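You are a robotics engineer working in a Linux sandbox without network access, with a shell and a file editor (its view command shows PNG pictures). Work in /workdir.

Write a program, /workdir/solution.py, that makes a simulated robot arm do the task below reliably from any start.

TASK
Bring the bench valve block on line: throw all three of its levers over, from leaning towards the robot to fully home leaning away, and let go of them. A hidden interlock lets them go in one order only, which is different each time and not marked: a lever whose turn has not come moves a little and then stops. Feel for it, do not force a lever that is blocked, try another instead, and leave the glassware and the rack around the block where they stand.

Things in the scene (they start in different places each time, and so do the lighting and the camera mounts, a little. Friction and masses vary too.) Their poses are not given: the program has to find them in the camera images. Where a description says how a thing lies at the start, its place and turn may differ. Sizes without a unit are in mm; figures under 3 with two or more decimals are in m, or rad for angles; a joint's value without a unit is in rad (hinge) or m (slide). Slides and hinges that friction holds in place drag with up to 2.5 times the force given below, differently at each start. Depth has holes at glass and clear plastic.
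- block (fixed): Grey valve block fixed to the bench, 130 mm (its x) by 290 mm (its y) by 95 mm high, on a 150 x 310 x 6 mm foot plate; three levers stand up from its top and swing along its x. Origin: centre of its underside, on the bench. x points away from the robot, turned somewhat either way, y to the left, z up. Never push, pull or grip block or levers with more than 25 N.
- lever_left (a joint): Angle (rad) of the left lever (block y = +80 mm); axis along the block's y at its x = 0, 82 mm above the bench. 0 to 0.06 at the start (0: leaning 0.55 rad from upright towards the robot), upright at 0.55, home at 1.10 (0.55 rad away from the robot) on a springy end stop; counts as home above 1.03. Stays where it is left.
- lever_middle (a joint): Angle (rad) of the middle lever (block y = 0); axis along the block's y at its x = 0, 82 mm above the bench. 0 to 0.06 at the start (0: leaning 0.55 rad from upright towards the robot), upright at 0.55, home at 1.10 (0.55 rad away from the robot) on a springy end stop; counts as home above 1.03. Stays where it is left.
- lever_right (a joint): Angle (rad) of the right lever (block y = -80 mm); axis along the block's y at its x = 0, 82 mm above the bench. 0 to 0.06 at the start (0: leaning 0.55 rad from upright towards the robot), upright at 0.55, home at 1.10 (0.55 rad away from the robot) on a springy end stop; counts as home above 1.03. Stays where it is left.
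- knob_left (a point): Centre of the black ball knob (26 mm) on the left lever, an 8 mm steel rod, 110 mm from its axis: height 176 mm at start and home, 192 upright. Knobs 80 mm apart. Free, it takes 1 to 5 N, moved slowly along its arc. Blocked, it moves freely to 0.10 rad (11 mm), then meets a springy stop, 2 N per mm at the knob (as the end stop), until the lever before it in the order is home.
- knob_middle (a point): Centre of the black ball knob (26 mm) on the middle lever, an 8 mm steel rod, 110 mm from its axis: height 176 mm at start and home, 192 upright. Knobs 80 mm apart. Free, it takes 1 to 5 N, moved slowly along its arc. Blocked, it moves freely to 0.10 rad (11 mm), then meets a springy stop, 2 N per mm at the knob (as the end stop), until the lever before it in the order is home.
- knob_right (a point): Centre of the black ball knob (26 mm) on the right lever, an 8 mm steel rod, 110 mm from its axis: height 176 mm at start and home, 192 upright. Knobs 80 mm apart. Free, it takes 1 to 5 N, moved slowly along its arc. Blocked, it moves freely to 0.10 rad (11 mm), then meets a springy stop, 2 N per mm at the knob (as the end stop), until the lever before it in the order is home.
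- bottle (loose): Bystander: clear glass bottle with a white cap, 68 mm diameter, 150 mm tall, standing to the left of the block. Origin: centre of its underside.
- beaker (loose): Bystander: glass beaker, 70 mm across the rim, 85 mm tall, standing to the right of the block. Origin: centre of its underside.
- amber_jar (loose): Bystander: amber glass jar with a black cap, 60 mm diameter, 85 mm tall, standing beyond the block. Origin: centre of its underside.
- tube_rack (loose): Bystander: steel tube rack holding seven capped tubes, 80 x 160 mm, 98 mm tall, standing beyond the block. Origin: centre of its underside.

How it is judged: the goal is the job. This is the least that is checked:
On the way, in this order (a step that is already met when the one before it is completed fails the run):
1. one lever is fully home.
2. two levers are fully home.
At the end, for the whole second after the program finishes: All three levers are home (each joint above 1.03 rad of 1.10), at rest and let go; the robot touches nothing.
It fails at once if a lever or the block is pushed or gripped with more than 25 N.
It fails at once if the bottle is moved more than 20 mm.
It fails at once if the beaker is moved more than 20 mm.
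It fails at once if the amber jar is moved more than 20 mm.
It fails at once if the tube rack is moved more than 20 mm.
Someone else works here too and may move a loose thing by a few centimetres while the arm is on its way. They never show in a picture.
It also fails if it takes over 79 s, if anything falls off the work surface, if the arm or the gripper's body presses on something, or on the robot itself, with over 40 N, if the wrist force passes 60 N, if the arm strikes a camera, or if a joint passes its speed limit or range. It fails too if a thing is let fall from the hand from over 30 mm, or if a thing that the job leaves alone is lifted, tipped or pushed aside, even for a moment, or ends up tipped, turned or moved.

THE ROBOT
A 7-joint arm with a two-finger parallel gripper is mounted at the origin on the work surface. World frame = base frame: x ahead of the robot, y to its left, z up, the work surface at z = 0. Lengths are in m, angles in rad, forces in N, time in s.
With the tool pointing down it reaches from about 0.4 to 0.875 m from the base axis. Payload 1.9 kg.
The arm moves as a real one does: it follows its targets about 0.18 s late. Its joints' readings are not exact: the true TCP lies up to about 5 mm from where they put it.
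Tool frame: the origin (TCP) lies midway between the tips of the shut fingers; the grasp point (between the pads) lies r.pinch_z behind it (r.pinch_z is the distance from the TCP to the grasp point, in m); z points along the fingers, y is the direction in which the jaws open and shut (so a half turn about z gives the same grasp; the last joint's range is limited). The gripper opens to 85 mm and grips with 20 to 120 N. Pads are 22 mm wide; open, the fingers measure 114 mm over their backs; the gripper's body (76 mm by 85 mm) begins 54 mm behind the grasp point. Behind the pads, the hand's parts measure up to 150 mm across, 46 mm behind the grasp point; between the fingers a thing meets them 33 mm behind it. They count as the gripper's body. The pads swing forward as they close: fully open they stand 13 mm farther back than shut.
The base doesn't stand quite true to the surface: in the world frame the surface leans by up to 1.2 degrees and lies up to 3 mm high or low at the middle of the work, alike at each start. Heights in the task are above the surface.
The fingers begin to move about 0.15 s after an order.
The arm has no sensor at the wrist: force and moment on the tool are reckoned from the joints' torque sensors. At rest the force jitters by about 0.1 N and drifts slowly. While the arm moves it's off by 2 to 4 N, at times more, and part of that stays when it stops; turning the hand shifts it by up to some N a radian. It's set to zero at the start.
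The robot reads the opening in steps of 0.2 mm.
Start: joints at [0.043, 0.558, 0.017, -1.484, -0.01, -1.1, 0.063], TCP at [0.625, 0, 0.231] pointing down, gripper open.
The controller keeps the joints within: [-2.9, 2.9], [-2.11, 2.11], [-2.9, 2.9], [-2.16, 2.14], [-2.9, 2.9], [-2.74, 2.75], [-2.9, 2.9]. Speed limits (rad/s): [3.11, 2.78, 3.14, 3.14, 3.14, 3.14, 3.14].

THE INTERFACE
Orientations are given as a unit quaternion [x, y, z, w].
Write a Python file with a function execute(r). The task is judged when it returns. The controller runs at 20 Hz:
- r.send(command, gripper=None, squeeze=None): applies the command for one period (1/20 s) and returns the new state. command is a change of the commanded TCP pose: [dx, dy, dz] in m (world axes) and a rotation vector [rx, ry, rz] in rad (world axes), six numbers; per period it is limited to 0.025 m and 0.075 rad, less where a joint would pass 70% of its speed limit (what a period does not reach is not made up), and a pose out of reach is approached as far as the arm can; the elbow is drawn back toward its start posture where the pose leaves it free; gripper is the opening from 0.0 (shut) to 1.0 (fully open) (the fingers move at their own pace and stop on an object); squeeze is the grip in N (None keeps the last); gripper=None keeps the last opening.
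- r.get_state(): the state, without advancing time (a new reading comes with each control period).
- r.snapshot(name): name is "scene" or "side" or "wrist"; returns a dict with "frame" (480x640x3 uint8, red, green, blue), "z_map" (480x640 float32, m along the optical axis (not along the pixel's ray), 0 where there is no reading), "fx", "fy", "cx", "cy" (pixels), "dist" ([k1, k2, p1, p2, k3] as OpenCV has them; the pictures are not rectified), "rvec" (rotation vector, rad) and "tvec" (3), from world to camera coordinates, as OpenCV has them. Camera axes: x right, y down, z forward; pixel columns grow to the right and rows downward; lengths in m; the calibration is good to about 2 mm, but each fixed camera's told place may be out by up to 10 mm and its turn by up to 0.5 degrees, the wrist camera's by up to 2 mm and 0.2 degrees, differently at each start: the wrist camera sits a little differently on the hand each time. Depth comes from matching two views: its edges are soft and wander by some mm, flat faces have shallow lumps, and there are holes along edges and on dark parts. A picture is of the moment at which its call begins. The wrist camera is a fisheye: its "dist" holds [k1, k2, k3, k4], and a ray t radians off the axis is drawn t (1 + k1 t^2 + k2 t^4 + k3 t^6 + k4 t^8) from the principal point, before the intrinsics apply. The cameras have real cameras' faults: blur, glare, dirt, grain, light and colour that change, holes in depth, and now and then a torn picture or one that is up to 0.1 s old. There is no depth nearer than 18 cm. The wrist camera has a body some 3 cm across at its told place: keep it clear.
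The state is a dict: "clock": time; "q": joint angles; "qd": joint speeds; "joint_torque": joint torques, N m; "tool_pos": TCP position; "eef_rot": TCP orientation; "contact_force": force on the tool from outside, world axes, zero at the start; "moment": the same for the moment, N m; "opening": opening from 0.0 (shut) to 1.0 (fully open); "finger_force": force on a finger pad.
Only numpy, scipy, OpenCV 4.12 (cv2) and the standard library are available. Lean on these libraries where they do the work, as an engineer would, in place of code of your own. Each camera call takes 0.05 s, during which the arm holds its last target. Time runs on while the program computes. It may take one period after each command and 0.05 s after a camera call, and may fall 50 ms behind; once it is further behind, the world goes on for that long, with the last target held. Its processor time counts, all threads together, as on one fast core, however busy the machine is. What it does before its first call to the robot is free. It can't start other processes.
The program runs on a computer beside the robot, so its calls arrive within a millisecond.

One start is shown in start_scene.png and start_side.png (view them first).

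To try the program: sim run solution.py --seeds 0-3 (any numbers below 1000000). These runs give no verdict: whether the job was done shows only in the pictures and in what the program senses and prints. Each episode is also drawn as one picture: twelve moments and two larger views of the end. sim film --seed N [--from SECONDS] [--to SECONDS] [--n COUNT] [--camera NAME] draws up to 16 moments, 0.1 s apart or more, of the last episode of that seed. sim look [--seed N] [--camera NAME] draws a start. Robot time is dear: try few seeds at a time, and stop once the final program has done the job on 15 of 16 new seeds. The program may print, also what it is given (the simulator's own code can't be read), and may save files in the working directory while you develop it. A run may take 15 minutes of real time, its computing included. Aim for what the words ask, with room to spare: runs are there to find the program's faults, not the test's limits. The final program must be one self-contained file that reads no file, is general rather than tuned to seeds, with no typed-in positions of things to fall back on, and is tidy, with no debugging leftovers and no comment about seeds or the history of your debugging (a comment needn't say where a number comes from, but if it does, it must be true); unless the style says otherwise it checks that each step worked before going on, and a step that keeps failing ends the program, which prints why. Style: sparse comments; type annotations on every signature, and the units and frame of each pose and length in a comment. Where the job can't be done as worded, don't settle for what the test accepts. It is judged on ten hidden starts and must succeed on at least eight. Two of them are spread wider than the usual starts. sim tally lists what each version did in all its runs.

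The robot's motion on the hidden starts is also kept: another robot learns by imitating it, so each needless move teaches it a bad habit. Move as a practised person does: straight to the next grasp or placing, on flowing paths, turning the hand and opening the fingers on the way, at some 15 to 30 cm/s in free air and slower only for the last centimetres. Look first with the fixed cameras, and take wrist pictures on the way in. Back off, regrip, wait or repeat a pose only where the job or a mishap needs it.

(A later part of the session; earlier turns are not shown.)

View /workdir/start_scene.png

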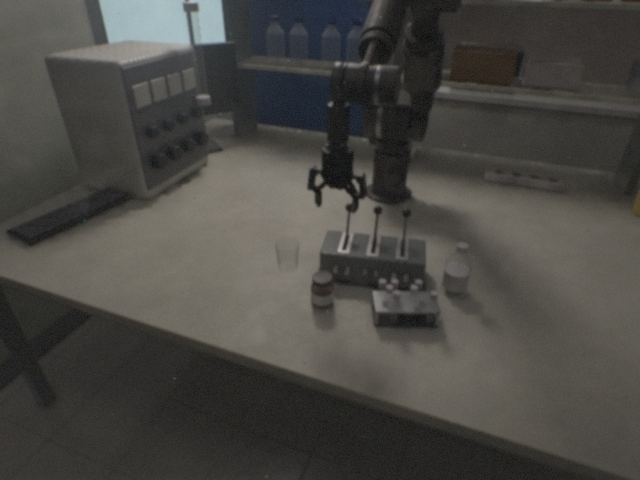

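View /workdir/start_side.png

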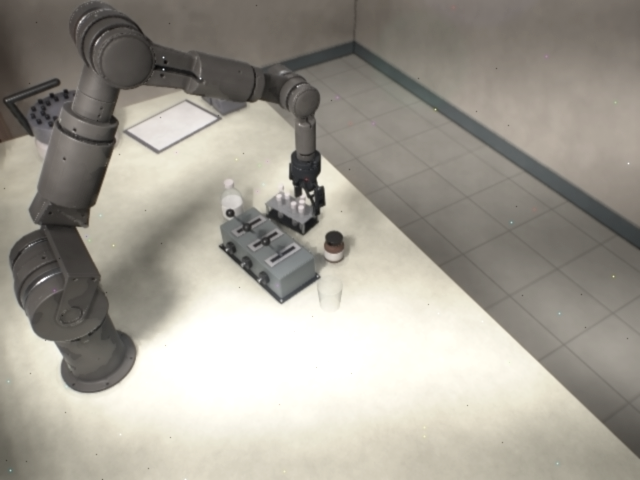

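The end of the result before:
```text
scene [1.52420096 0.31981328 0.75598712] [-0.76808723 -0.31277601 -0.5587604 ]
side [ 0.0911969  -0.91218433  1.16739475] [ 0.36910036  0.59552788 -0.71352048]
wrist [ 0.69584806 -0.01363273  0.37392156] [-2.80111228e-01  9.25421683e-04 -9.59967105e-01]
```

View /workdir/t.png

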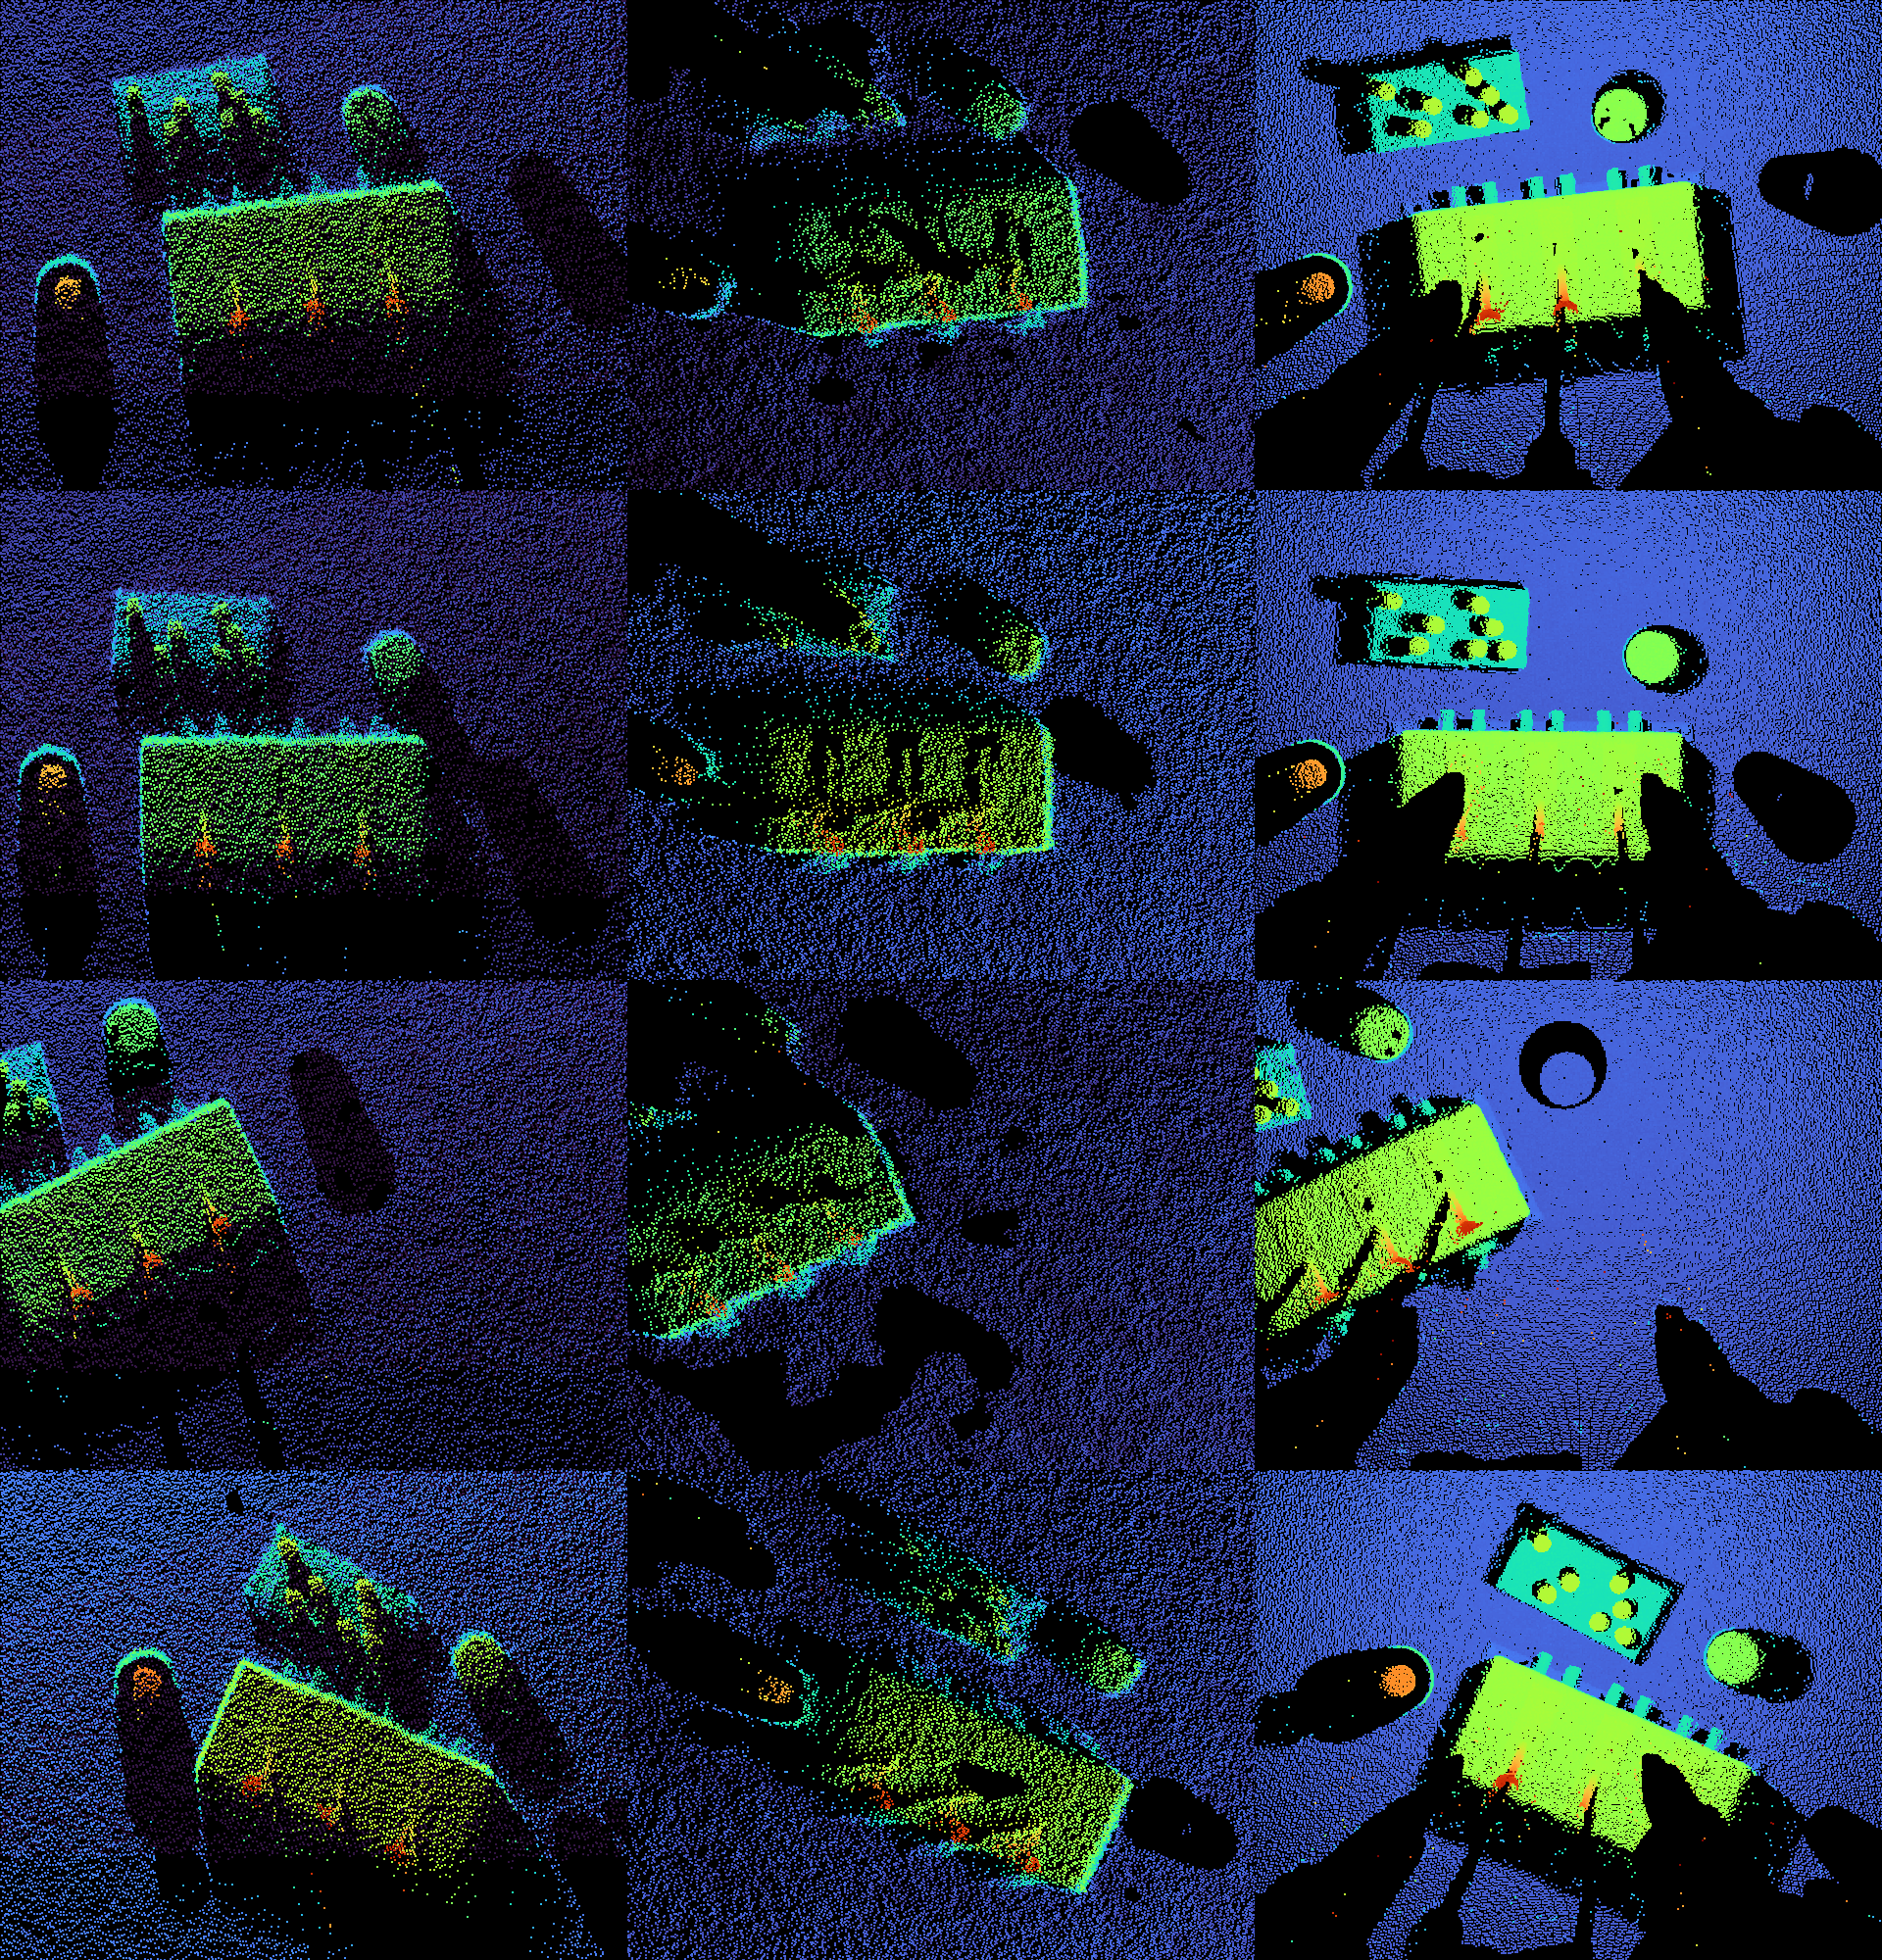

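```bash
cd /workdir; cat > vis.py <<'E'
from dataclasses import dataclass
from functools import lru_cache
from typing import Any, Callable

import cv2
import numpy as np
from scipy.optimize import least_squares
from scipy.spatial.transform import Rotation

BLOCK_HALF = np.array([0.065, 0.145])  # m, along the block's x and y
BLOCK_HEIGHT = 0.095  # m above the bench
SEARCH_LOW = np.array([0.25, -0.60])  # m, world x, y: the part of the bench that is searched
SEARCH_HIGH = np.array([1.00, 0.60])


class Failure(Exception):
    """A step did not work; the message says why."""


@dataclass
class Frame:
    origin: np.ndarray  # m, world
    axes: np.ndarray  # columns: the frame's x, y, z in the world

    def to_world(self, points: np.ndarray) -> np.ndarray:
        return points @ self.axes.T + self.origin

    def to_local(self, points: np.ndarray) -> np.ndarray:
        return (points - self.origin) @ self.axes

    def moved(self, x: float, y: float, yaw: float) -> "Frame":
        """This frame shifted by x, y (m, own axes) and turned by yaw (rad) about its z."""
        turn = Rotation.from_euler("z", yaw).as_matrix()
        return Frame(self.to_world(np.array([x, y, 0.0])), self.axes @ turn)


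@dataclass
class View:
    eye: np.ndarray  # m, world
    points: np.ndarray  # m, world, one row per depth reading


@lru_cache
def pixel_rays(lens: tuple[float, ...], shape: tuple[int, int]) -> np.ndarray:
    """Ray (x/z, y/z, 1) of each pixel in camera axes; lens is fx, fy, cx, cy and the distortion."""
    fx, fy, cx, cy, *dist = lens
    matrix = np.array([[fx, 0, cx], [0, fy, cy], [0, 0, 1]])
    rows, cols = np.indices(shape, dtype=np.float32)
    pixels = np.stack([cols, rows], axis=-1).reshape(-1, 1, 2) * 2
    undistort = cv2.fisheye.undistortPoints if len(dist) == 4 else cv2.undistortPoints
    flat = undistort(pixels, matrix, np.array(dist)).reshape(*shape, 2)
    return np.dstack([flat, np.ones(shape)])


def look(r: Any, camera: str) -> View:
    shot = r.snapshot(camera)
    depth = shot["z_map"][::2, ::2]
    rays = pixel_rays((shot["fx"], shot["fy"], shot["cx"], shot["cy"], *shot["dist"]), depth.shape)
    axes = Rotation.from_rotvec(np.array(shot["rvec"])).as_matrix()
    eye = -np.asarray(shot["tvec"]) @ axes
    valid = depth > 0
    points = (rays[valid] * depth[valid, None]) @ axes + eye
    near = ((points[:, :2] > SEARCH_LOW) & (points[:, :2] < SEARCH_HIGH)).all(axis=1)
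    return View(eye, points[near & (points[:, 2] > -0.05)])


def fit_bench(view: View) -> Frame:
    """A frame lying in the bench as this camera sees it, next to the world frame."""
    points = view.points[np.abs(view.points[:, 2]) < 0.04][::5]
    if len(points) < 100:
        raise Failure("the bench is not in the depth picture")
    design = np.c_[points[:, :2], np.ones(len(points))]
    plane = np.array([0.0, 0.0, np.median(points[:, 2])])
    for band in (0.02, 0.01, 0.006, 0.004):
        on = np.abs(design @ plane - points[:, 2]) < band
        plane = np.linalg.lstsq(design[on], points[on, 2], rcond=None)[0]
    tilt = Rotation.from_rotvec([plane[1], -plane[0], 0.0]).as_matrix()
    return Frame(np.array([0.0, 0.0, plane[2]]), tilt)


def top_crossings(view: View, frame: Frame, band: float) -> tuple[np.ndarray, np.ndarray]:
    """Where rays cross the level of the block's top (m, frame x, y), and whether they end there."""
    points, eye = frame.to_local(view.points), frame.to_local(view.eye)
    points = points[points[:, 2] < BLOCK_HEIGHT + band]
    share = (eye[2] - BLOCK_HEIGHT) / (eye[2] - points[:, 2:])
    return eye[:2] + share * (points[:, :2] - eye[:2]), points[:, 2] > BLOCK_HEIGHT - band


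def find_block(views: list[View]) -> Frame:
    """Rough block frame: the placing of its top that the views agree with best."""
    cell = 0.005  # m
    size = np.round((SEARCH_HIGH - SEARCH_LOW) / cell).astype(int)
    votes = np.zeros(size, np.float32)
    for view in views:
        bench = fit_bench(view)
        xy, on_top = top_crossings(view, bench, 0.012)
        counts = [np.histogram2d(*xy[pick].T, size, np.c_[SEARCH_LOW, SEARCH_HIGH])[0] for pick in (on_top, ~on_top)]
        top, past = (cv2.blur(count, (3, 3)) for count in counts)
        votes += (top - past) / (top + past + 0.02) / len(views)
    offsets = np.moveaxis(np.mgrid[-36:37, -36:37], 0, -1) * cell
    best = (-np.inf, 0.0, (0, 0))
    for yaw in np.arange(-1.0, 1.01, 0.05):
        turn = np.array([[np.cos(yaw), -np.sin(yaw)], [np.sin(yaw), np.cos(yaw)]])
        inside = (np.abs(offsets @ turn) < BLOCK_HALF).all(axis=-1).astype(np.float32)
        score = cv2.filter2D(votes, -1, inside / inside.sum(), borderType=cv2.BORDER_CONSTANT)
        best = max(best, (score.max(), yaw, np.unravel_index(score.argmax(), score.shape)))
    score, yaw, index = best
    print('score',score)
    if score < 0.3:
        raise Failure("the block is not in the fixed cameras' pictures")
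    return bench.moved(*(SEARCH_LOW + (np.array(index) + 0.5) * cell), yaw)


def refine_block(view: View, guess: Frame) -> Frame:
    """Block frame from the level and the outline of its top in a wrist picture."""
    points = guess.to_local(view.points)
    over = (np.abs(points[:, :2]) < BLOCK_HALF).all(axis=1) & (np.abs(points[:, 2] - BLOCK_HEIGHT) < 0.025)
    if over.sum() < 300:
        raise Failure("the wrist camera does not see the block's top")
    rise = np.median(points[over, 2]) - BLOCK_HEIGHT
    block = Frame(guess.to_world(np.array([0.0, 0.0, rise])), guess.axes)

    def outside(pose: np.ndarray, xy: np.ndarray) -> np.ndarray:
        # Distance (m) outside the outline; pose is x, y (m), yaw (rad) and the outline's swelling (m).
        turn = np.array([[np.cos(pose[2]), -np.sin(pose[2])], [np.sin(pose[2]), np.cos(pose[2])]])
        return (np.abs((xy - pose[:2]) @ turn) - BLOCK_HALF).max(axis=1) - pose[3]

    xy, on_top = top_crossings(view, block, 0.006)
    pose = np.zeros(4)
    for blur in (0.008, 0.002):
        rim = np.abs(outside(pose, xy)) < 4 * blur
        rim_xy, side = xy[rim], np.where(on_top[rim], 1.0, -1.0)
        pose = least_squares(
            lambda p: np.append(np.tanh(outside(p, rim_xy) / blur) + side, p[3] / 0.002),
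            pose, x_scale=[1, 1, 10, 1], method="lm", ftol=1e-4).x
    rim = np.abs(outside(pose, xy)) < 0.01
    agreement = np.mean((outside(pose, xy[rim]) < 0) == on_top[rim])
    print('refine',rise,pose.round(4),rim.sum(),agreement)
    if agreement < 0.85:
        raise Failure("the outline in the wrist picture does not match the block")
    return block.moved(*pose[:3])
E
cat > tv.py <<'E'
import pickle,time
from vis import *
np.set_printoptions(precision=4,suppress=True)
class R:
    def __init__(s,d):s.d=d
    def snapshot(s,n):return s.d[n]
for i in range(4):
    r=R(pickle.load(open(f'data/g{i}.pkl','rb')))
    t=time.process_time()
    vs=[look(r,n) for n in('scene','side','wrist')]
    t1=time.process_time()
    b=find_block(vs[:2]);t2=time.process_time()
    for v in vs: f=fit_bench(v);print(' bench',f.axes[:,2],f.to_world(np.array([.62,0,0])))
    print(b.origin,np.arctan2(b.axes[1,0],b.axes[0,0]))
    w=fit_bench(vs[2]); g=w.moved(*w.to_local(b.origin)[:2],np.arctan2(b.axes[1,0],b.axes[0,0]))
    t3=time.process_time();b=refine_block(vs[2],g);t4=time.process_time()
    print(b.origin,np.arctan2(b.axes[1,0],b.axes[0,0]),t1-t,t2-t1,t4-t3);print()
E
OMP_NUM_THREADS=1 python3 tv.py
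```

```text
score 0.76016676
 bench [-0.0059  0.0082  0.9999] [ 0.62    0.     -0.0038]
 bench [-0.006   0.013   0.9999] [ 0.62    0.     -0.0089]
 bench [-0.0116 -0.      0.9999] [ 0.62   -0.      0.0042]
[ 0.5875  0.0025 -0.0092] 0.10003127460610456
refine -0.0026863830339909356 [ 0.0006  0.0071  0.0143 -0.0019] 1414 0.9660537482319661
[0.5873 0.0097 0.0011] 0.114355376807318 0.028019729999999965 0.06798185000000001 0.013307409999999964

score 0.8160193
 bench [-0.0052 -0.0032  1.    ] [ 0.62   -0.     -0.0088]
 bench [-0.0104  0.0016  0.9999] [0.62   0.     0.0041]
 bench [-0.0126  0.0032  0.9999] [0.62   0.     0.0027]
[0.5425 0.0325 0.0032] 8.535758696903117e-06
refine -0.002562687242560549 [-0.0009 -0.0036 -0.0081 -0.0014] 1062 0.9491525423728814
[ 0.5416  0.0289 -0.0009] -0.008105703355378576 0.011234489999999986 0.06493083 0.011570550000000013

score 0.6937298
 bench [-0.0062  0.0009  1.    ] [ 0.62    0.     -0.0054]
 bench [0.0002 0.0061 1.    ] [ 0.62   -0.     -0.0073]
 bench [-0.0117  0.0006  0.9999] [0.62   0.     0.0026]
[ 0.6125  0.1875 -0.0084] 0.49999180204211857
refine -0.0024087514760498807 [-0.0011  0.0082 -0.0547 -0.002 ] 1082 0.9805914972273567
[ 0.6075  0.1942 -0.0001] 0.445347891397529 0.00935438999999999 0.06681772000000002 0.01196191000000002

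score 0.74060506
 bench [ 0.0024 -0.0005  1.    ] [0.62   0.     0.0122]
 bench [0.0025 0.0019 1.    ] [ 0.62   -0.     -0.0008]
 bench [-0.012  -0.0013  0.9999] [ 0.62   -0.      0.0043]
[ 0.5425 -0.0325 -0.0006] -0.4500019425750842
refine -0.0027218274669943976 [ 0.0043  0.0036  0.0357 -0.0019] 1208 0.9718543046357616
[ 0.5479 -0.0312  0.0007] -0.41433191393047597 0.011242709999999989 0.06527899999999998 0.01280292999999999
```

```bash
cd /workdir; cat > mot.py <<'E'

PERIOD = 0.05
PIVOT_HEIGHT = 0.082
LEVER = 0.110
KNOB = 0.013
LEAN = 0.55
HOME = 1.10
LANES = {"left": 0.08, "middle": 0.0, "right": -0.08}
PAD_HALF = 0.011
GAP = 0.06
DOWN = np.diag([1.0, -1.0, -1.0])
CREEP = 0.02


def push_point(lane: float, angle: np.ndarray | float) -> np.ndarray:
    reach = np.interp(angle, [0.0, 0.65, HOME], [0.021, 0.010, 0.008])
    x = LEVER * np.sin(angle - LEAN) - KNOB - PAD_HALF
    z = PIVOT_HEIGHT + LEVER * np.cos(angle - LEAN) - reach
    return np.stack(np.broadcast_arrays(x, lane, z), axis=-1)


def bezier(*controls: np.ndarray) -> np.ndarray:
    from scipy.interpolate import BPoly
    return BPoly(np.array(controls)[:, None], [0, 1])(np.linspace(0, 1, 120))


def timed(path, limit, first, last, accel=0.9):
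    steps = np.diff(path, axis=0)
    ds = np.linalg.norm(steps, axis=1) + 1e-9
    bend = np.linalg.norm(np.diff(steps / ds[:, None], axis=0), axis=1) / ds[1:]
    speed = np.minimum(limit, np.r_[first, np.sqrt(accel / (bend + 1e-6)), last])
    run = 2 * accel * np.r_[0, np.cumsum(ds)]
    square = np.minimum(np.minimum.accumulate(speed**2 - run) + run, np.minimum.accumulate((speed**2 + run)[::-1])[::-1] - run)
    speed = np.sqrt(np.maximum(square, 0))
    clock = np.r_[0, np.cumsum(2 * ds / (speed[1:] + speed[:-1]))]
    ticks = np.linspace(0, clock[-1], max(1, round(clock[-1] / PERIOD)) + 1)[1:]
    return np.stack([np.interp(ticks, clock, axis) for axis in path.T], axis=1)


class Arm:
    def __init__(self, r):
        self.r = r
        self.state = r.get_state()
        self.target = np.array(self.state["tool_pos"])
        self.turn = Rotation.from_quat(self.state["eef_rot"])

    def step(self, target, turn=None):
        spin = np.zeros(3) if turn is None else (turn * self.turn.inv()).as_rotvec()
        self.state = self.r.send(np.r_[target - self.target, spin], gripper=GAP, squeeze=20)
        self.target = target
        self.turn = Rotation.from_rotvec(spin) * self.turn
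        return self.state

    def follow(self, targets, turn=None):
        start = self.turn
        for i, t in enumerate(targets):
            s = min(1, (i + 1) / (0.8 * len(targets)))
            s = s * s * (3 - 2 * s)
            self.step(t, None if turn is None else Rotation.from_rotvec(s * (turn * start.inv()).as_rotvec()) * start)


def execute(r):
    rough = find_block([look(r, "scene"), look(r, "side")])
    view = look(r, "wrist")
    bench = fit_bench(view)
    block = refine_block(view, bench.moved(*bench.to_local(rough.origin)[:2], np.arctan2(rough.axes[1, 0], rough.axes[0, 0])))
    arm = Arm(r)
    X, Z = np.eye(3)[0], np.eye(3)[2]
    here = lambda: block.to_local(arm.target)
    todo = list(LANES.values())
    lane = min(todo, key=lambda y: abs(y - here()[1]))
    goal = push_point(lane, 0.0) - 0.016 * X
    up = goal.copy(); up[2] = here()[2]
    arm.follow(timed(block.to_world(bezier(here(), up, up - 0.01 * X, goal)), 0.25, 0, 0), Rotation.from_matrix(block.axes @ DOWN))
    for _ in range(6): arm.step(arm.target)
    b2 = refine_block(look(r, "wrist"), block)
    print("shift", block.to_local(b2.origin).round(4))
    block = b2
    r.note("block", (block.origin, block.axes))
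    tried = []
    while todo:
        r.note("probe", lane)
        path = np.vstack([here(), push_point(lane, np.linspace(0, 0.19, 30))])
        F = []; blocked = False
        for t in timed(block.to_world(path), CREEP, CREEP, CREEP):
            s = arm.step(t); F.append(-s["contact_force"] @ block.axes[:, 0])
            if len(F) > 12 and F[-1] - np.median(F[6:12]) > 10: blocked = True; break
        print(lane, "blocked" if blocked else "free", np.round(F, 1))
        if not blocked:
            r.note("throw", lane)
            arm.follow(timed(block.to_world(push_point(lane, np.linspace(0.19, 0.98, 60))), 0.08, CREEP, CREEP))
            F = []
            for t in timed(block.to_world(push_point(lane, np.linspace(0.98, 1.16, 30))), CREEP, CREEP, CREEP):
                s = arm.step(t); F.append(-s["contact_force"] @ block.axes[:, 0])
                if len(F) > 9 and F[-1] - np.median(F[5:9]) > 6: break
            print(np.round(F, 1))
            todo.remove(lane); tried = []
        else:
            tried.append(lane)
        r.note("leave", lane)
        rest = [y for y in todo if y not in tried]
        if not rest: break
        lane = min(rest, key=lambda y: abs(y - lane))
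        goal = push_point(lane, 0.0) - 0.016 * X
        a = here(); b = a.copy(); b[0] = goal[0] - 0.015; b[2] = goal[2]
        arm.follow(timed(block.to_world(bezier(a, b, b, goal - 0.025 * X, goal)), 0.25, 0, CREEP))
    a = here()
    arm.follow(timed(block.to_world(bezier(a, a - 0.03 * X, a - 0.03 * X + 0.09 * Z)), 0.25, 0, 0))
    for _ in range(8): arm.step(arm.target)
    look(r, "wrist")
E
cat vis.py mot.py > draft.py
cat > mkdev.sh <<'E'
cat $1 > dev.py
cat >> dev.py <<'X'

import pickle, os
_exec = execute
class _P:
    def __init__(s, r): s.r=r; s.log=[]; s.shots=[]; s.notes=[]; s.pinch_z=r.pinch_z
    def get_state(s): return s.r.get_state()
    def note(s,k,v): s.notes.append((len(s.log),k,v))
    def send(s,c,**k):
        st=s.r.send(c,**k); s.log.append((np.array(c),st)); return st
    def snapshot(s,n):
        d=s.r.snapshot(n); s.shots.append((len(s.log),n,d)); return d
def execute(r):
    p=_P(r); s0=r.get_state()
    try: _exec(p)
    finally:
        for _ in range(8): p.send(np.zeros(6))
        p.snapshot('wrist')
        n='%08d'%(abs(s0['joint_torque'][0])*1e7)
        pickle.dump(dict(log=p.log,shots=p.shots,notes=p.notes,s0=s0),open(f'data/r{n}.pkl','wb')); print('log',n)
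X
E
sh mkdev.sh draft.py; sim run dev.py --seeds 0-2; ls pics
```

```text
seed 0: stopped at 14.65 s: the force at the wrist passed 60 N (14.65 s, 0.05 s of it while the program computed)
  peaks (forces smoothed over 0.04 s; joint_speed as a share of its limit): {'wrist_N': 60.74, 'joint_speed': 0.25}
  printed:
    score 0.7428258
    refine -0.0027663525219163154 [ 0.0046  0.0035  0.0344 -0.002 ] 1200 0.9666666666666667
    refine 8.326751441248281e-05 [-0.0055 -0.0002 -0.0037 -0.0039] 1796 0.9755011135857461
    shift [-0.0055 -0.0002  0.0001]
    0.08 free [-2.4 -2.4 -2.5 -2.2 -1.7 -1.9 -1.  -0.3 -0.6 -0.4 -0.  -2.  -0.9 -1.1
     -1.8 -1.9 -2.  -2.3 -1.4 -1.3 -1.6 -0.9  0.4  0.3  0.6 -0.6 -0.   0.2
      0.7  1.   2.5  2.9  4. ]
    [1.6 1.2 1.2 0.7 1.7 1.2 2.  2.1 2.5 1.2 1.8 1.7 1.7 1.2 0.7 1.4 0.9 0.7
     0.7 0.8]
    0.0 free [-1.1 -0.1 -1.5 -1.5 -1.  -0.7 -0.5 -0.3 -0.9 -1.3 -2.1 -2.3 -1.7 -1.9
     -2.6 -2.2 -1.6 -2.3 -2.1 -1.7 -1.9 -1.5 -2.1 -1.8 -1.2 -1.  -0.2 -0.1
      0.6  1.   2.1  2.2  1.6  2.8  2.   1.   1.9  1.1]
    [4.3 5.6 7.1 7.  7.2 8.1 7.2 7.2 7.4 8.6 7.6 6.1 5.7 7.7 6.7 7.2 5.8 4.8
     5.6 7.1]
    -0.08 free [-2.8 -1.8 -1.2 -0.9 -2.2 -1.  -0.1 -0.1 -0.  -0.2 -1.1 -2.7 -1.8 -1.7
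     -1.5 -1.4 -0.9 -2.1 -1.7 -1.6 -2.2 -2.  -2.3 -1.5 -1.8 -1.4 -0.8 -1.4
      1.5  2.6  3.4  3.2  2.9  1.8  2.2  2.4  1.7  2.7]
seed 1: stopped at 4.20 s: the force at the wrist passed 60 N (4.2 s, 0.05 s of it while the program computed)
  peaks (forces smoothed over 0.04 s; joint_speed as a share of its limit): {'wrist_N': 60.59, 'joint_speed': 0.17}
  printed:
    score 0.702926
    refine -0.0023747885520778583 [-0.001   0.0082 -0.0535 -0.0021] 1089 0.9669421487603306
    refine 6.611689009144994e-05 [-0.0046  0.0014  0.002  -0.004 ] 1750 0.9902857142857143
    shift [-0.0046  0.0014  0.0001]
    -0.08 free [-3.  -2.6 -2.6 -1.8 -1.5 -1.1 -1.8 -2.4 -2.3 -2.3 -1.8 -1.3 -1.4 -2.9
     -1.8 -2.5 -2.7 -2.3 -1.2 -1.8 -2.  -1.9 -1.7 -2.  -0.8 -0.4  0.3  0.7
      0.2 -1.1  0.2 -1.1 -0.5 -0.9]
seed 2: stopped at 9.57 s: the force at the wrist passed 60 N (9.57 s, 0.05 s of it while the program computed)
  peaks (forces smoothed over 0.04 s; joint_speed as a share of its limit): {'wrist_N': 60.42, 'joint_speed': 0.21}
  printed:
    score 0.8120304
    refine -0.0026031268984694766 [-0.0004 -0.0035 -0.0091 -0.0017] 1061 0.9594721960414703
    refine 0.0010559267136288908 [-0.0055 -0.002  -0.001  -0.0037] 1877 0.9861481086840703
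    shift [-0.0055 -0.002   0.0011]
    0.0 free [ 0.1 -0.1 -0.5 -0.6  0.3  0.4  1.6  2.   1.   0.1 -1.   0.1  0.1  0.6
      0.2 -0.3 -0.2 -1.1 -0.5  0.8  0.4  1.6  1.5  2.1  1.5  0.9  1.8  1.3
      1.5  0.6  0.5  1.7  1.8]
    [0.5 1.5 0.7 1.1 1.1 1.9 2.2 2.6 2.1 2.1 2.6 2.5 2.3 2.9 2.2 2.2 2.1 2.1
     1.6 1.5]
    0.08 free [-0.1  0.7  0.1  0.3  0.5  1.1  0.   2.3  1.9  0.9  0.8  0.1  0.4  1.1
      1.5  0.3  0.9 -0.  -0.4  0.5  0.5  0.5  0.6 -0.4 -0.6  0.2  1.4  2.6
      3.4  3.1  3.   2.6  1.2  2.1  3.4  2.8  2.9  4.2]
seed 0 drawn, picture: /workdir/pics/film_7_0.png
seed 1 drawn, picture: /workdir/pics/film_7_1.png
seed 2 drawn, picture: /workdir/pics/film_7_2.png
3 run
film_7_0.png
film_7_1.png
film_7_2.png
```

```bash
cd /workdir; ls data; python3 -c "import matplotlib; print('mpl')"
```

View /workdir/pics/film_7_0.png

```text
g0.pkl
g1.pkl
g2.pkl
g3.pkl
Traceback (most recent call last):
  File "<string>", line 1, in <module>
    import matplotlib; print('mpl')
    ^^^^^^^^^^^^^^^^^
ModuleNotFoundError: No module named 'matplotlib'
```

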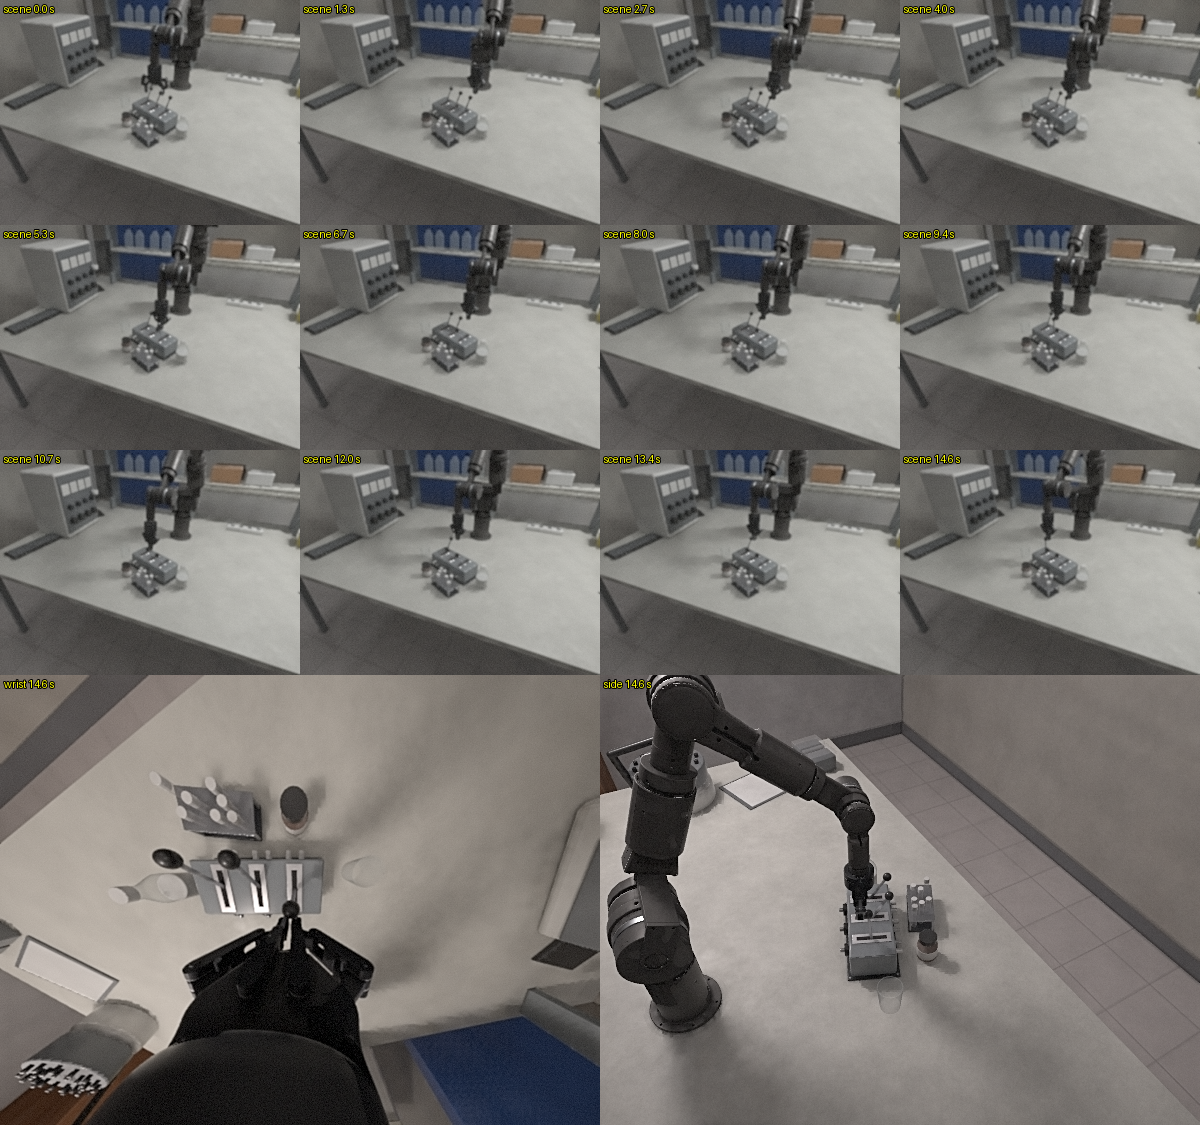

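```bash
cd /workdir; cat > tv2.py <<'E'
import pickle,time
from vis import *
np.set_printoptions(precision=4,suppress=True)
class R:
    def __init__(s,d):s.d=d
    def snapshot(s,n):return s.d[n]
def proj(s,P):
    K=np.array([[s['fx'],0,s['cx']],[0,s['fy'],s['cy']],[0,0,1]])
    return cv2.fisheye.projectPoints(P[:,None].astype(float),np.array(s['rvec']),np.array(s['tvec']),K,np.array(s['dist']))[0][:,0]
def overlay(s,b,angles=(0,0,0),k=4,box=(170,150,470,380)):
    im=cv2.resize(s['frame'][box[1]:box[3],box[0]:box[2],::-1],None,fx=k,fy=k,interpolation=cv2.INTER_CUBIC)
    im=(255*(im/255.)**.7).astype('u1')
    t=np.linspace(-1,1,40);o=np.ones(40)
    P=[np.c_[x*.065,y*.145,.095*o] for x,y in((t,o),(t,-o),(o,t),(-o,t))]
    C=[]
    for y,a in zip((.08,0,-.08),angles):
        l=np.linspace(.015,.11,8);P.append(np.c_[l*np.sin(a-.55),y+0*l,.082+l*np.cos(a-.55)])
    for u in proj(s,b.to_world(np.vstack(P))): cv2.circle(im,tuple(((u-box[:2]+.5)*k).astype(int)),1,(0,0,255),-1)
    return im
if __name__=='__main__':
  ims=[]
  for i in range(4):
    r=R(pickle.load(open(f'data/g{i}.pkl','rb')))
    vs=[look(r,n) for n in('scene','side','wrist')]
    b=find_block(vs[:2]);w=fit_bench(vs[2]); g=w.moved(*w.to_local(b.origin)[:2],np.arctan2(b.axes[1,0],b.axes[0,0]))
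    b=refine_block(vs[2],g)
    ims.append(overlay(r.d['wrist'],b,k=3,box=(140,130,440,360)))
  cv2.imwrite('t.png',np.vstack([np.hstack(ims[:2]),np.hstack(ims[2:])]))
E
python3 tv2.py
```

View /workdir/t.png

```text
score 0.76016676
refine -0.0026863830339909356 [ 0.0006  0.0071  0.0143 -0.0019] 1414 0.9660537482319661
score 0.8160193
refine -0.002562687242560549 [-0.0009 -0.0036 -0.0081 -0.0014] 1062 0.9491525423728814
score 0.6937298
refine -0.0024087514760498807 [-0.0011  0.0082 -0.0547 -0.002 ] 1082 0.9805914972273567
score 0.74060506
refine -0.0027218274669943976 [ 0.0043  0.0036  0.0357 -0.0019] 1208 0.9718543046357616
```

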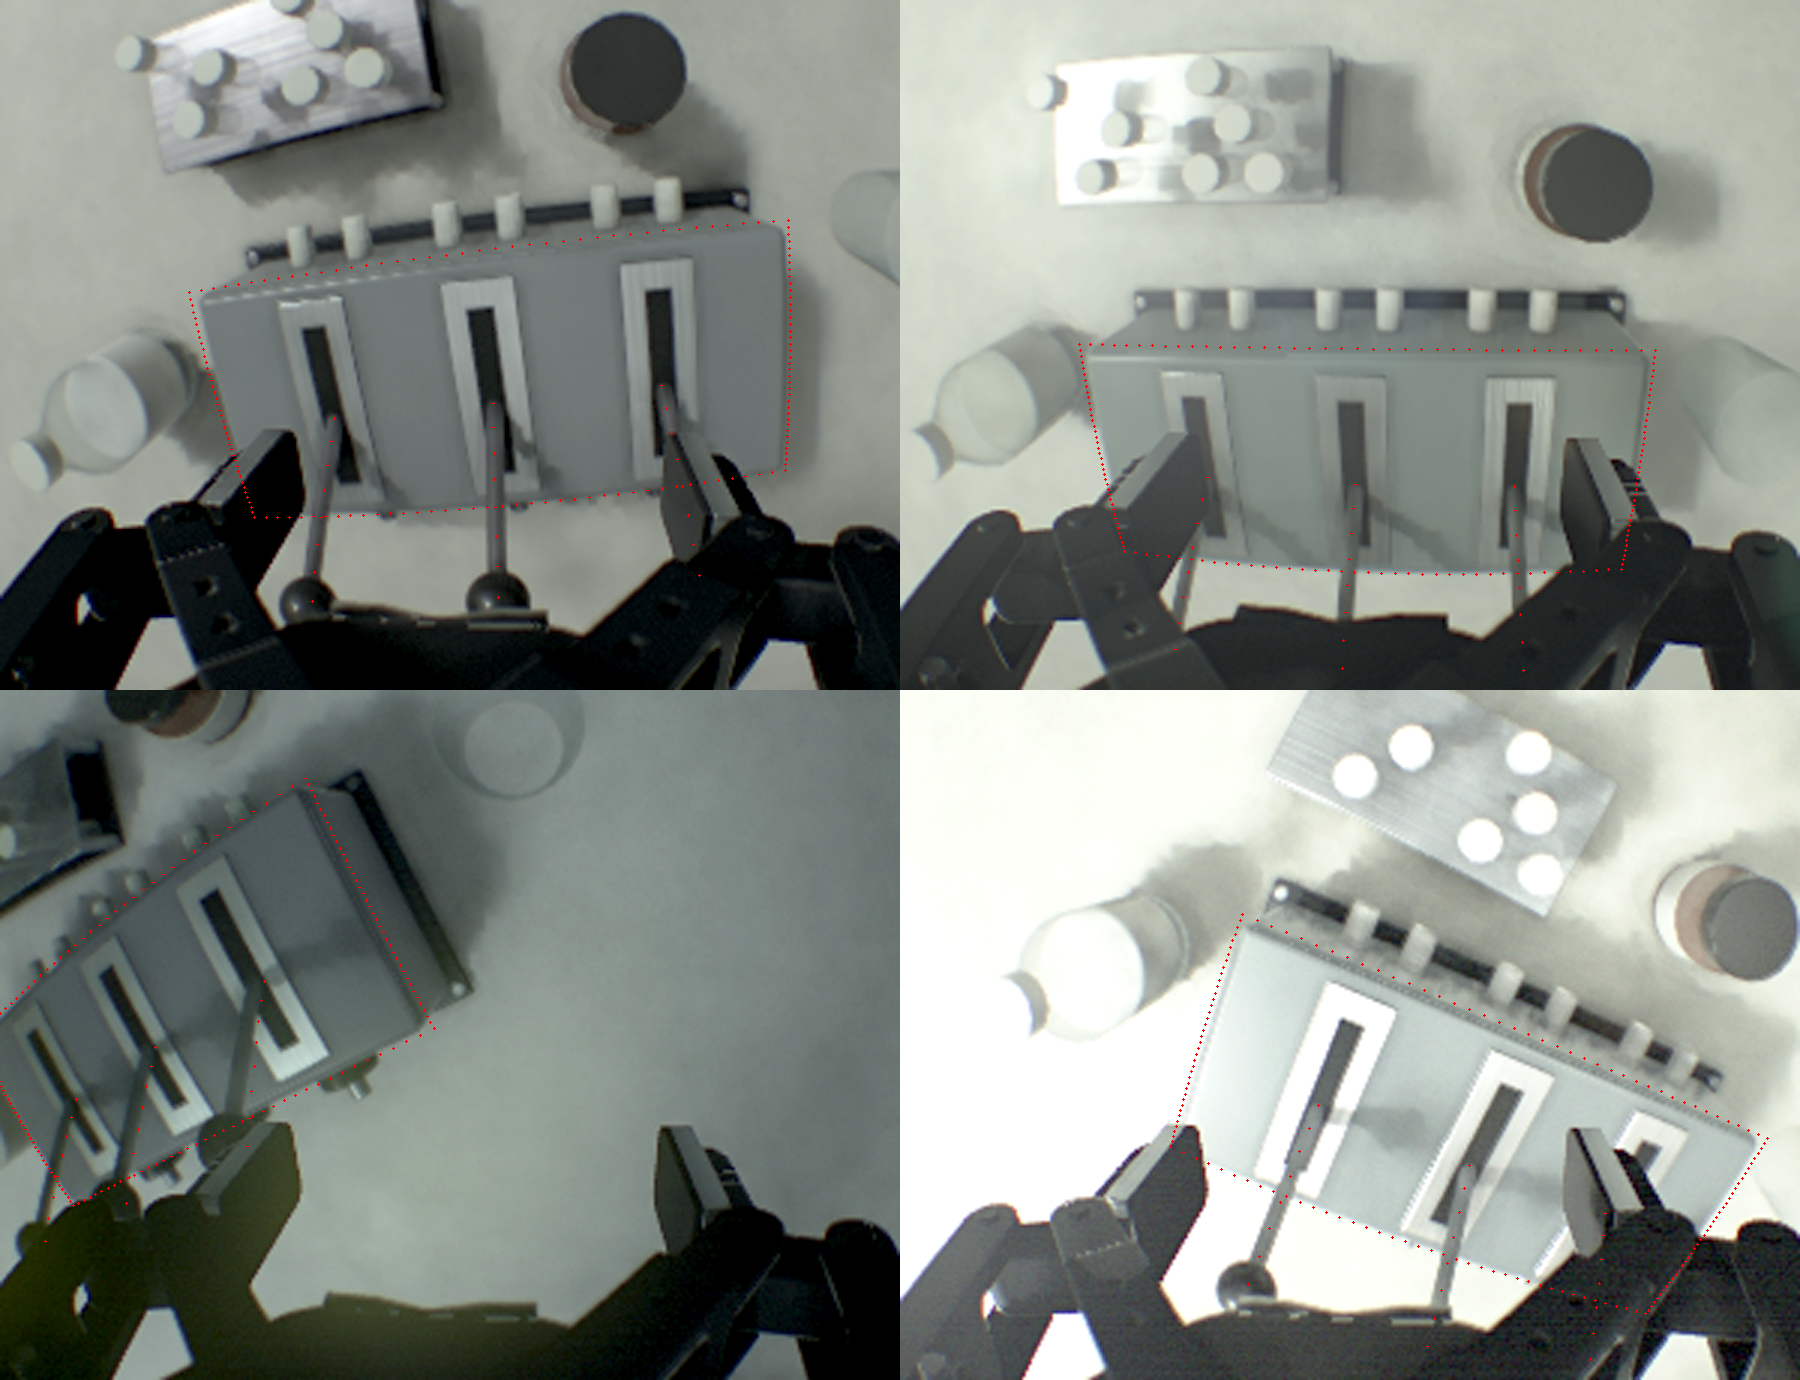

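```bash
cd /workdir; python3 - <<'E'
s=open('mot.py').read()
s=s.replace('''    b2 = refine_block(look(r, "wrist"), block)
    print("shift", block.to_local(b2.origin).round(4))
    block = b2
''','''    look(r, "wrist")
''')
s=s.replace("np.linspace(0, 0.19, 30)","np.linspace(0, 0.27, 30)").replace("np.linspace(0.19, 0.98, 60)","np.linspace(0.27, 0.98, 60)").replace("0.98, 1.16","0.98, 1.25")
s=s.replace("        self.target = target\n","        self.target = target\n        if np.linalg.norm(self.state['contact_force']) > 20: raise Failure('force')\n")
s=s.replace("> 10: blocked","> 9: blocked")
open('mot.py','w').write(s)
s=open('mkdev.sh').read()
s=s.replace('''        for _ in range(8): p.send(np.zeros(6))
        p.snapshot('wrist')
''','''        try:
            for _ in range(8): p.send(np.zeros(6))
            p.snapshot('wrist')
        except BaseException: pass
''')
open('mkdev.sh','w').write(s)
E
cat vis.py mot.py > draft.py; sh mkdev.sh draft.py; sim run dev.py --seeds 0-2
```

```text
seed 0: ran (24.35 s, 0.05 s of it while the program computed)
  peaks (forces smoothed over 0.04 s; joint_speed as a share of its limit): {'wrist_N': 15.17, 'joint_speed': 0.25}
  printed:
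    score 0.7428258
    refine -0.0027663525219163154 [ 0.0046  0.0035  0.0344 -0.002 ] 1200 0.9666666666666667
    0.08 blocked [-2.4 -2.4 -2.5 -2.2 -1.7 -1.9 -1.  -0.1 -0.7 -0.4 -0.  -2.  -0.9 -1.1
     -1.8 -1.9 -2.  -2.3 -1.4 -1.3 -1.4  0.5  0.5  0.3  0.6 -0.5  0.   0.4
      0.8  0.6  1.7  1.8  3.   3.4  4.7  5.4  5.1  4.9  5.3  5.9  5.7  6.2
      6.6  8.2  8.4]
    0.0 free [-1.3 -1.6 -0.9 -2.1 -1.1 -1.  -0.9 -1.4 -1.6 -0.8 -1.5 -1.6 -1.6 -1.4
     -0.5 -0.8 -1.8 -1.9 -0.7  0.4  0.2 -0.3  0.3  0.9  0.7 -0.  -0.8  0.1
      0.6  0.2  0.3  1.2  1.6  1.7  1.1  1.1  0.9  1.4  2.2  1.2  0.9  1.1
      1.3  0.7  1.4  0.8  0.4 -0.5]
    [-0.   1.6  0.2 -0.3  0.7  0.1  1.2  1.6  0.8  0.6  1.1  0.8  1.2  0.8
      1.4  1.8  2.5  2.7  3.7  4.   3.4  4.9  6.4  5.9  7.5]
    0.08 free [-1.9 -1.  -1.8 -1.8 -1.7 -1.7 -1.  -0.8 -0.7 -0.3  0.   0.5 -0.8 -1.4
     -0.9 -1.  -0.8 -1.2 -1.8 -1.9 -2.2 -2.  -2.9 -2.7 -2.  -1.3 -1.4 -2.3
     -1.1 -0.3 -0.1  0.  -0.2 -1.  -2.7  0.5  0.5  0.7  0.8  1.4  0.2  0.6
      0.9  0.1  0.3  0.2  0.9  0.7]
    [1.1 1.5 0.6 0.1 0.9 1.6 2.4 1.6 1.5 2.  1.7 1.  1.  0.6 1.1 3.4 3.6 5.2
     6.2 5.6 5.8 6.8 7.3 8.1]
    -0.08 free [-1.1 -2.8 -1.4 -2.2 -1.4 -1.7 -0.5 -1.4 -1.  -1.6 -1.8 -1.7 -1.1 -1.6
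     -1.  -0.3 -0.8 -0.2  0.4 -0.1 -0.3  0.5  0.   0.3 -0.4  0.3 -0.1  0.9
      1.1 -0.8  0.1  0.1  0.4  0.7  1.2  0.8  2.2  1.6  2.1  1.6  0.4 -0.8
     -0.5  0.5 -0.8  0.4  0.3  1.6]
    [ 1.2  0.7  0.1 -0.  -0.2 -0.2  1.1  0.5  1.3  1.8  2.   1.1  1.9  1.3
      1.   1.2  0.7  1.2  3.5  4.2  6.2  5.7  5.4  7.4]
    log 03273594
seed 1: stopped at 4.70 s: the program stopped with an error, or used up its computing time (4.7 s, 0.05 s of it while the program computed)
  peaks (forces smoothed over 0.04 s; joint_speed as a share of its limit): {'wrist_N': 27.56, 'joint_speed': 0.17}
  printed:
    Traceback (most recent call last):
      File "/workdir/dev.py", line 264, in execute
        try: _exec(p)
             ~~~~~^^^
      File "/workdir/dev.py", line 231, in execute
        arm.follow(timed(block.to_world(push_point(lane, np.linspace(0.27, 0.98, 60))), 0.08, CREEP, CREEP))
        ~~~~~~~~~~^^^^^^^^^^^^^^^^^^^^^^^^^^^^^^^^^^^^^^^^^^^^^^^^^^^^^^^^^^^^^^^^^^^^^^^^^^^^^^^^^^^^^^^^^^
      File "/workdir/dev.py", line 201, in follow
        self.step(t, None if turn is None else Rotation.from_rotvec(s * (turn * start.inv()).as_rotvec()) * start)
        ~~~~~~~~~^^^^^^^^^^^^^^^^^^^^^^^^^^^^^^^^^^^^^^^^^^^^^^^^^^^^^^^^^^^^^^^^^^^^^^^^^^^^^^^^^^^^^^^^^^^^^^^^^
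      File "/workdir/dev.py", line 192, in step
        if np.linalg.norm(self.state['contact_force']) > 20: raise Failure('force')
                                                             ^^^^^^^^^^^^^^^^^^^^^^
    program.Failure: force
    score 0.702926
    refine -0.0023747885520778583 [-0.001   0.0082 -0.0535 -0.0021] 1089 0.9669421487603306
    -0.08 free [-3.  -2.6 -2.6 -1.8 -1.5 -1.  -1.9 -2.4 -2.3 -2.3 -1.8 -1.3 -1.4 -2.9
     -1.7 -2.4 -2.7 -2.3 -1.2 -1.7 -1.9 -1.9 -1.7 -0.7 -0.7 -0.5  0.2  0.5
     -0.1 -1.4  0.  -1.3 -0.6 -0.9  1.   1.4  1.9  1.6  0.9  0.5  1.7  3.5
      4.   3.9  4.3  5.2  5.9  5.9]
    log 03280911
seed 2: ran (24.5 s, 0.05 s of it while the program computed)
  peaks (forces smoothed over 0.04 s; joint_speed as a share of its limit): {'wrist_N': 16.66, 'joint_speed': 0.21}
  printed:
    score 0.8120304
    refine -0.0026031268984694766 [-0.0004 -0.0035 -0.0091 -0.0017] 1061 0.9594721960414703
    0.0 free [ 0.1 -0.2 -0.5 -0.5  0.3  0.4  1.6  1.7  1.   0.1 -1.   0.1  0.1  0.6
      0.3 -0.3 -0.2 -1.1 -0.6  2.1  1.7  1.6  1.3  1.7  0.9  0.5  1.4  1.
      1.4  0.5  0.2  1.4  1.4  1.6  0.7  1.6  1.5  2.7  2.   1.6  1.4  1.7
      0.9  0.3  0.2  1.6  2.7  1.2]
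    [3.3 1.4 1.7 1.9 2.  2.2 2.4 2.2 3.  3.1 2.7 3.6 2.4 2.7 3.7 4.  4.  4.5
     4.5 4.4 7.1 7.5 9.4]
    0.08 blocked [-0.4 -0.7  0.1  0.3  0.4  0.5 -0.4 -0.6  0.2  0.6  0.1  0.9  0.5  0.3
     -0.1 -1.5 -0.6  0.6  0.  -0.1  3.1  2.5  1.7  2.5  1.6  2.2  2.3  2.9
      2.6  2.7  3.3  2.9  3.9  4.   5.6  5.8  6.3  7.   7.4  6.6  7.7  8.3
      9.4]
    -0.08 free [-0.7 -0.2 -0.5 -0.6  0.   0.4  1.1 -0.3  0.3  0.9  1.4  0.   0.8  0.6
      0.   0.  -1.  -1.1 -0.8  1.   1.1  0.7  0.6  1.8  1.6  1.4  1.7  1.4
      1.5  2.7  3.3  2.7  3.5  3.9  3.9  3.7  2.9  3.4  3.7  2.7  1.7  2.2
      1.2  1.6  2.5  3.1  2.3  1.9]
    [1.8 1.9 1.6 1.9 1.3 1.  1.8 2.1 3.7 2.6 2.3 1.7 2.7 2.4 3.  3.4 4.6 3.4
     4.4 4.8 4.8 6.9 7.5 8.6]
    0.08 free [ 0.2  0.1  0.   1.1  0.6  0.1 -0.1  0.9  0.5 -0.1 -0.5  0.7 -0.2 -0.3
     -0.3 -0.1  1.5  0.3  0.5  0.5 -0.5 -0.3  0.3 -0.2 -0.3 -0.1  0.4  0.1
      0.8  0.9  0.4  0.6  0.5  2.2  2.6  3.   2.3  1.8  2.7  2.7  2.9  3.2
      3.8  2.6  2.7  2.4  2.2  1.8]
    [2.7 2.5 1.8 2.5 2.6 2.8 4.1 3.7 3.9 4.  3.9 3.3 3.4 2.7 4.7 6.8 6.9 6.4
     7.9 7.9 8.7 8.8 9.5 9.9]
    log 03272612
seed 0 drawn, picture: /workdir/pics/film_10_0.png
seed 1 drawn, picture: /workdir/pics/film_10_1.png
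seed 2 drawn, picture: /workdir/pics/film_10_2.png
3 run
```

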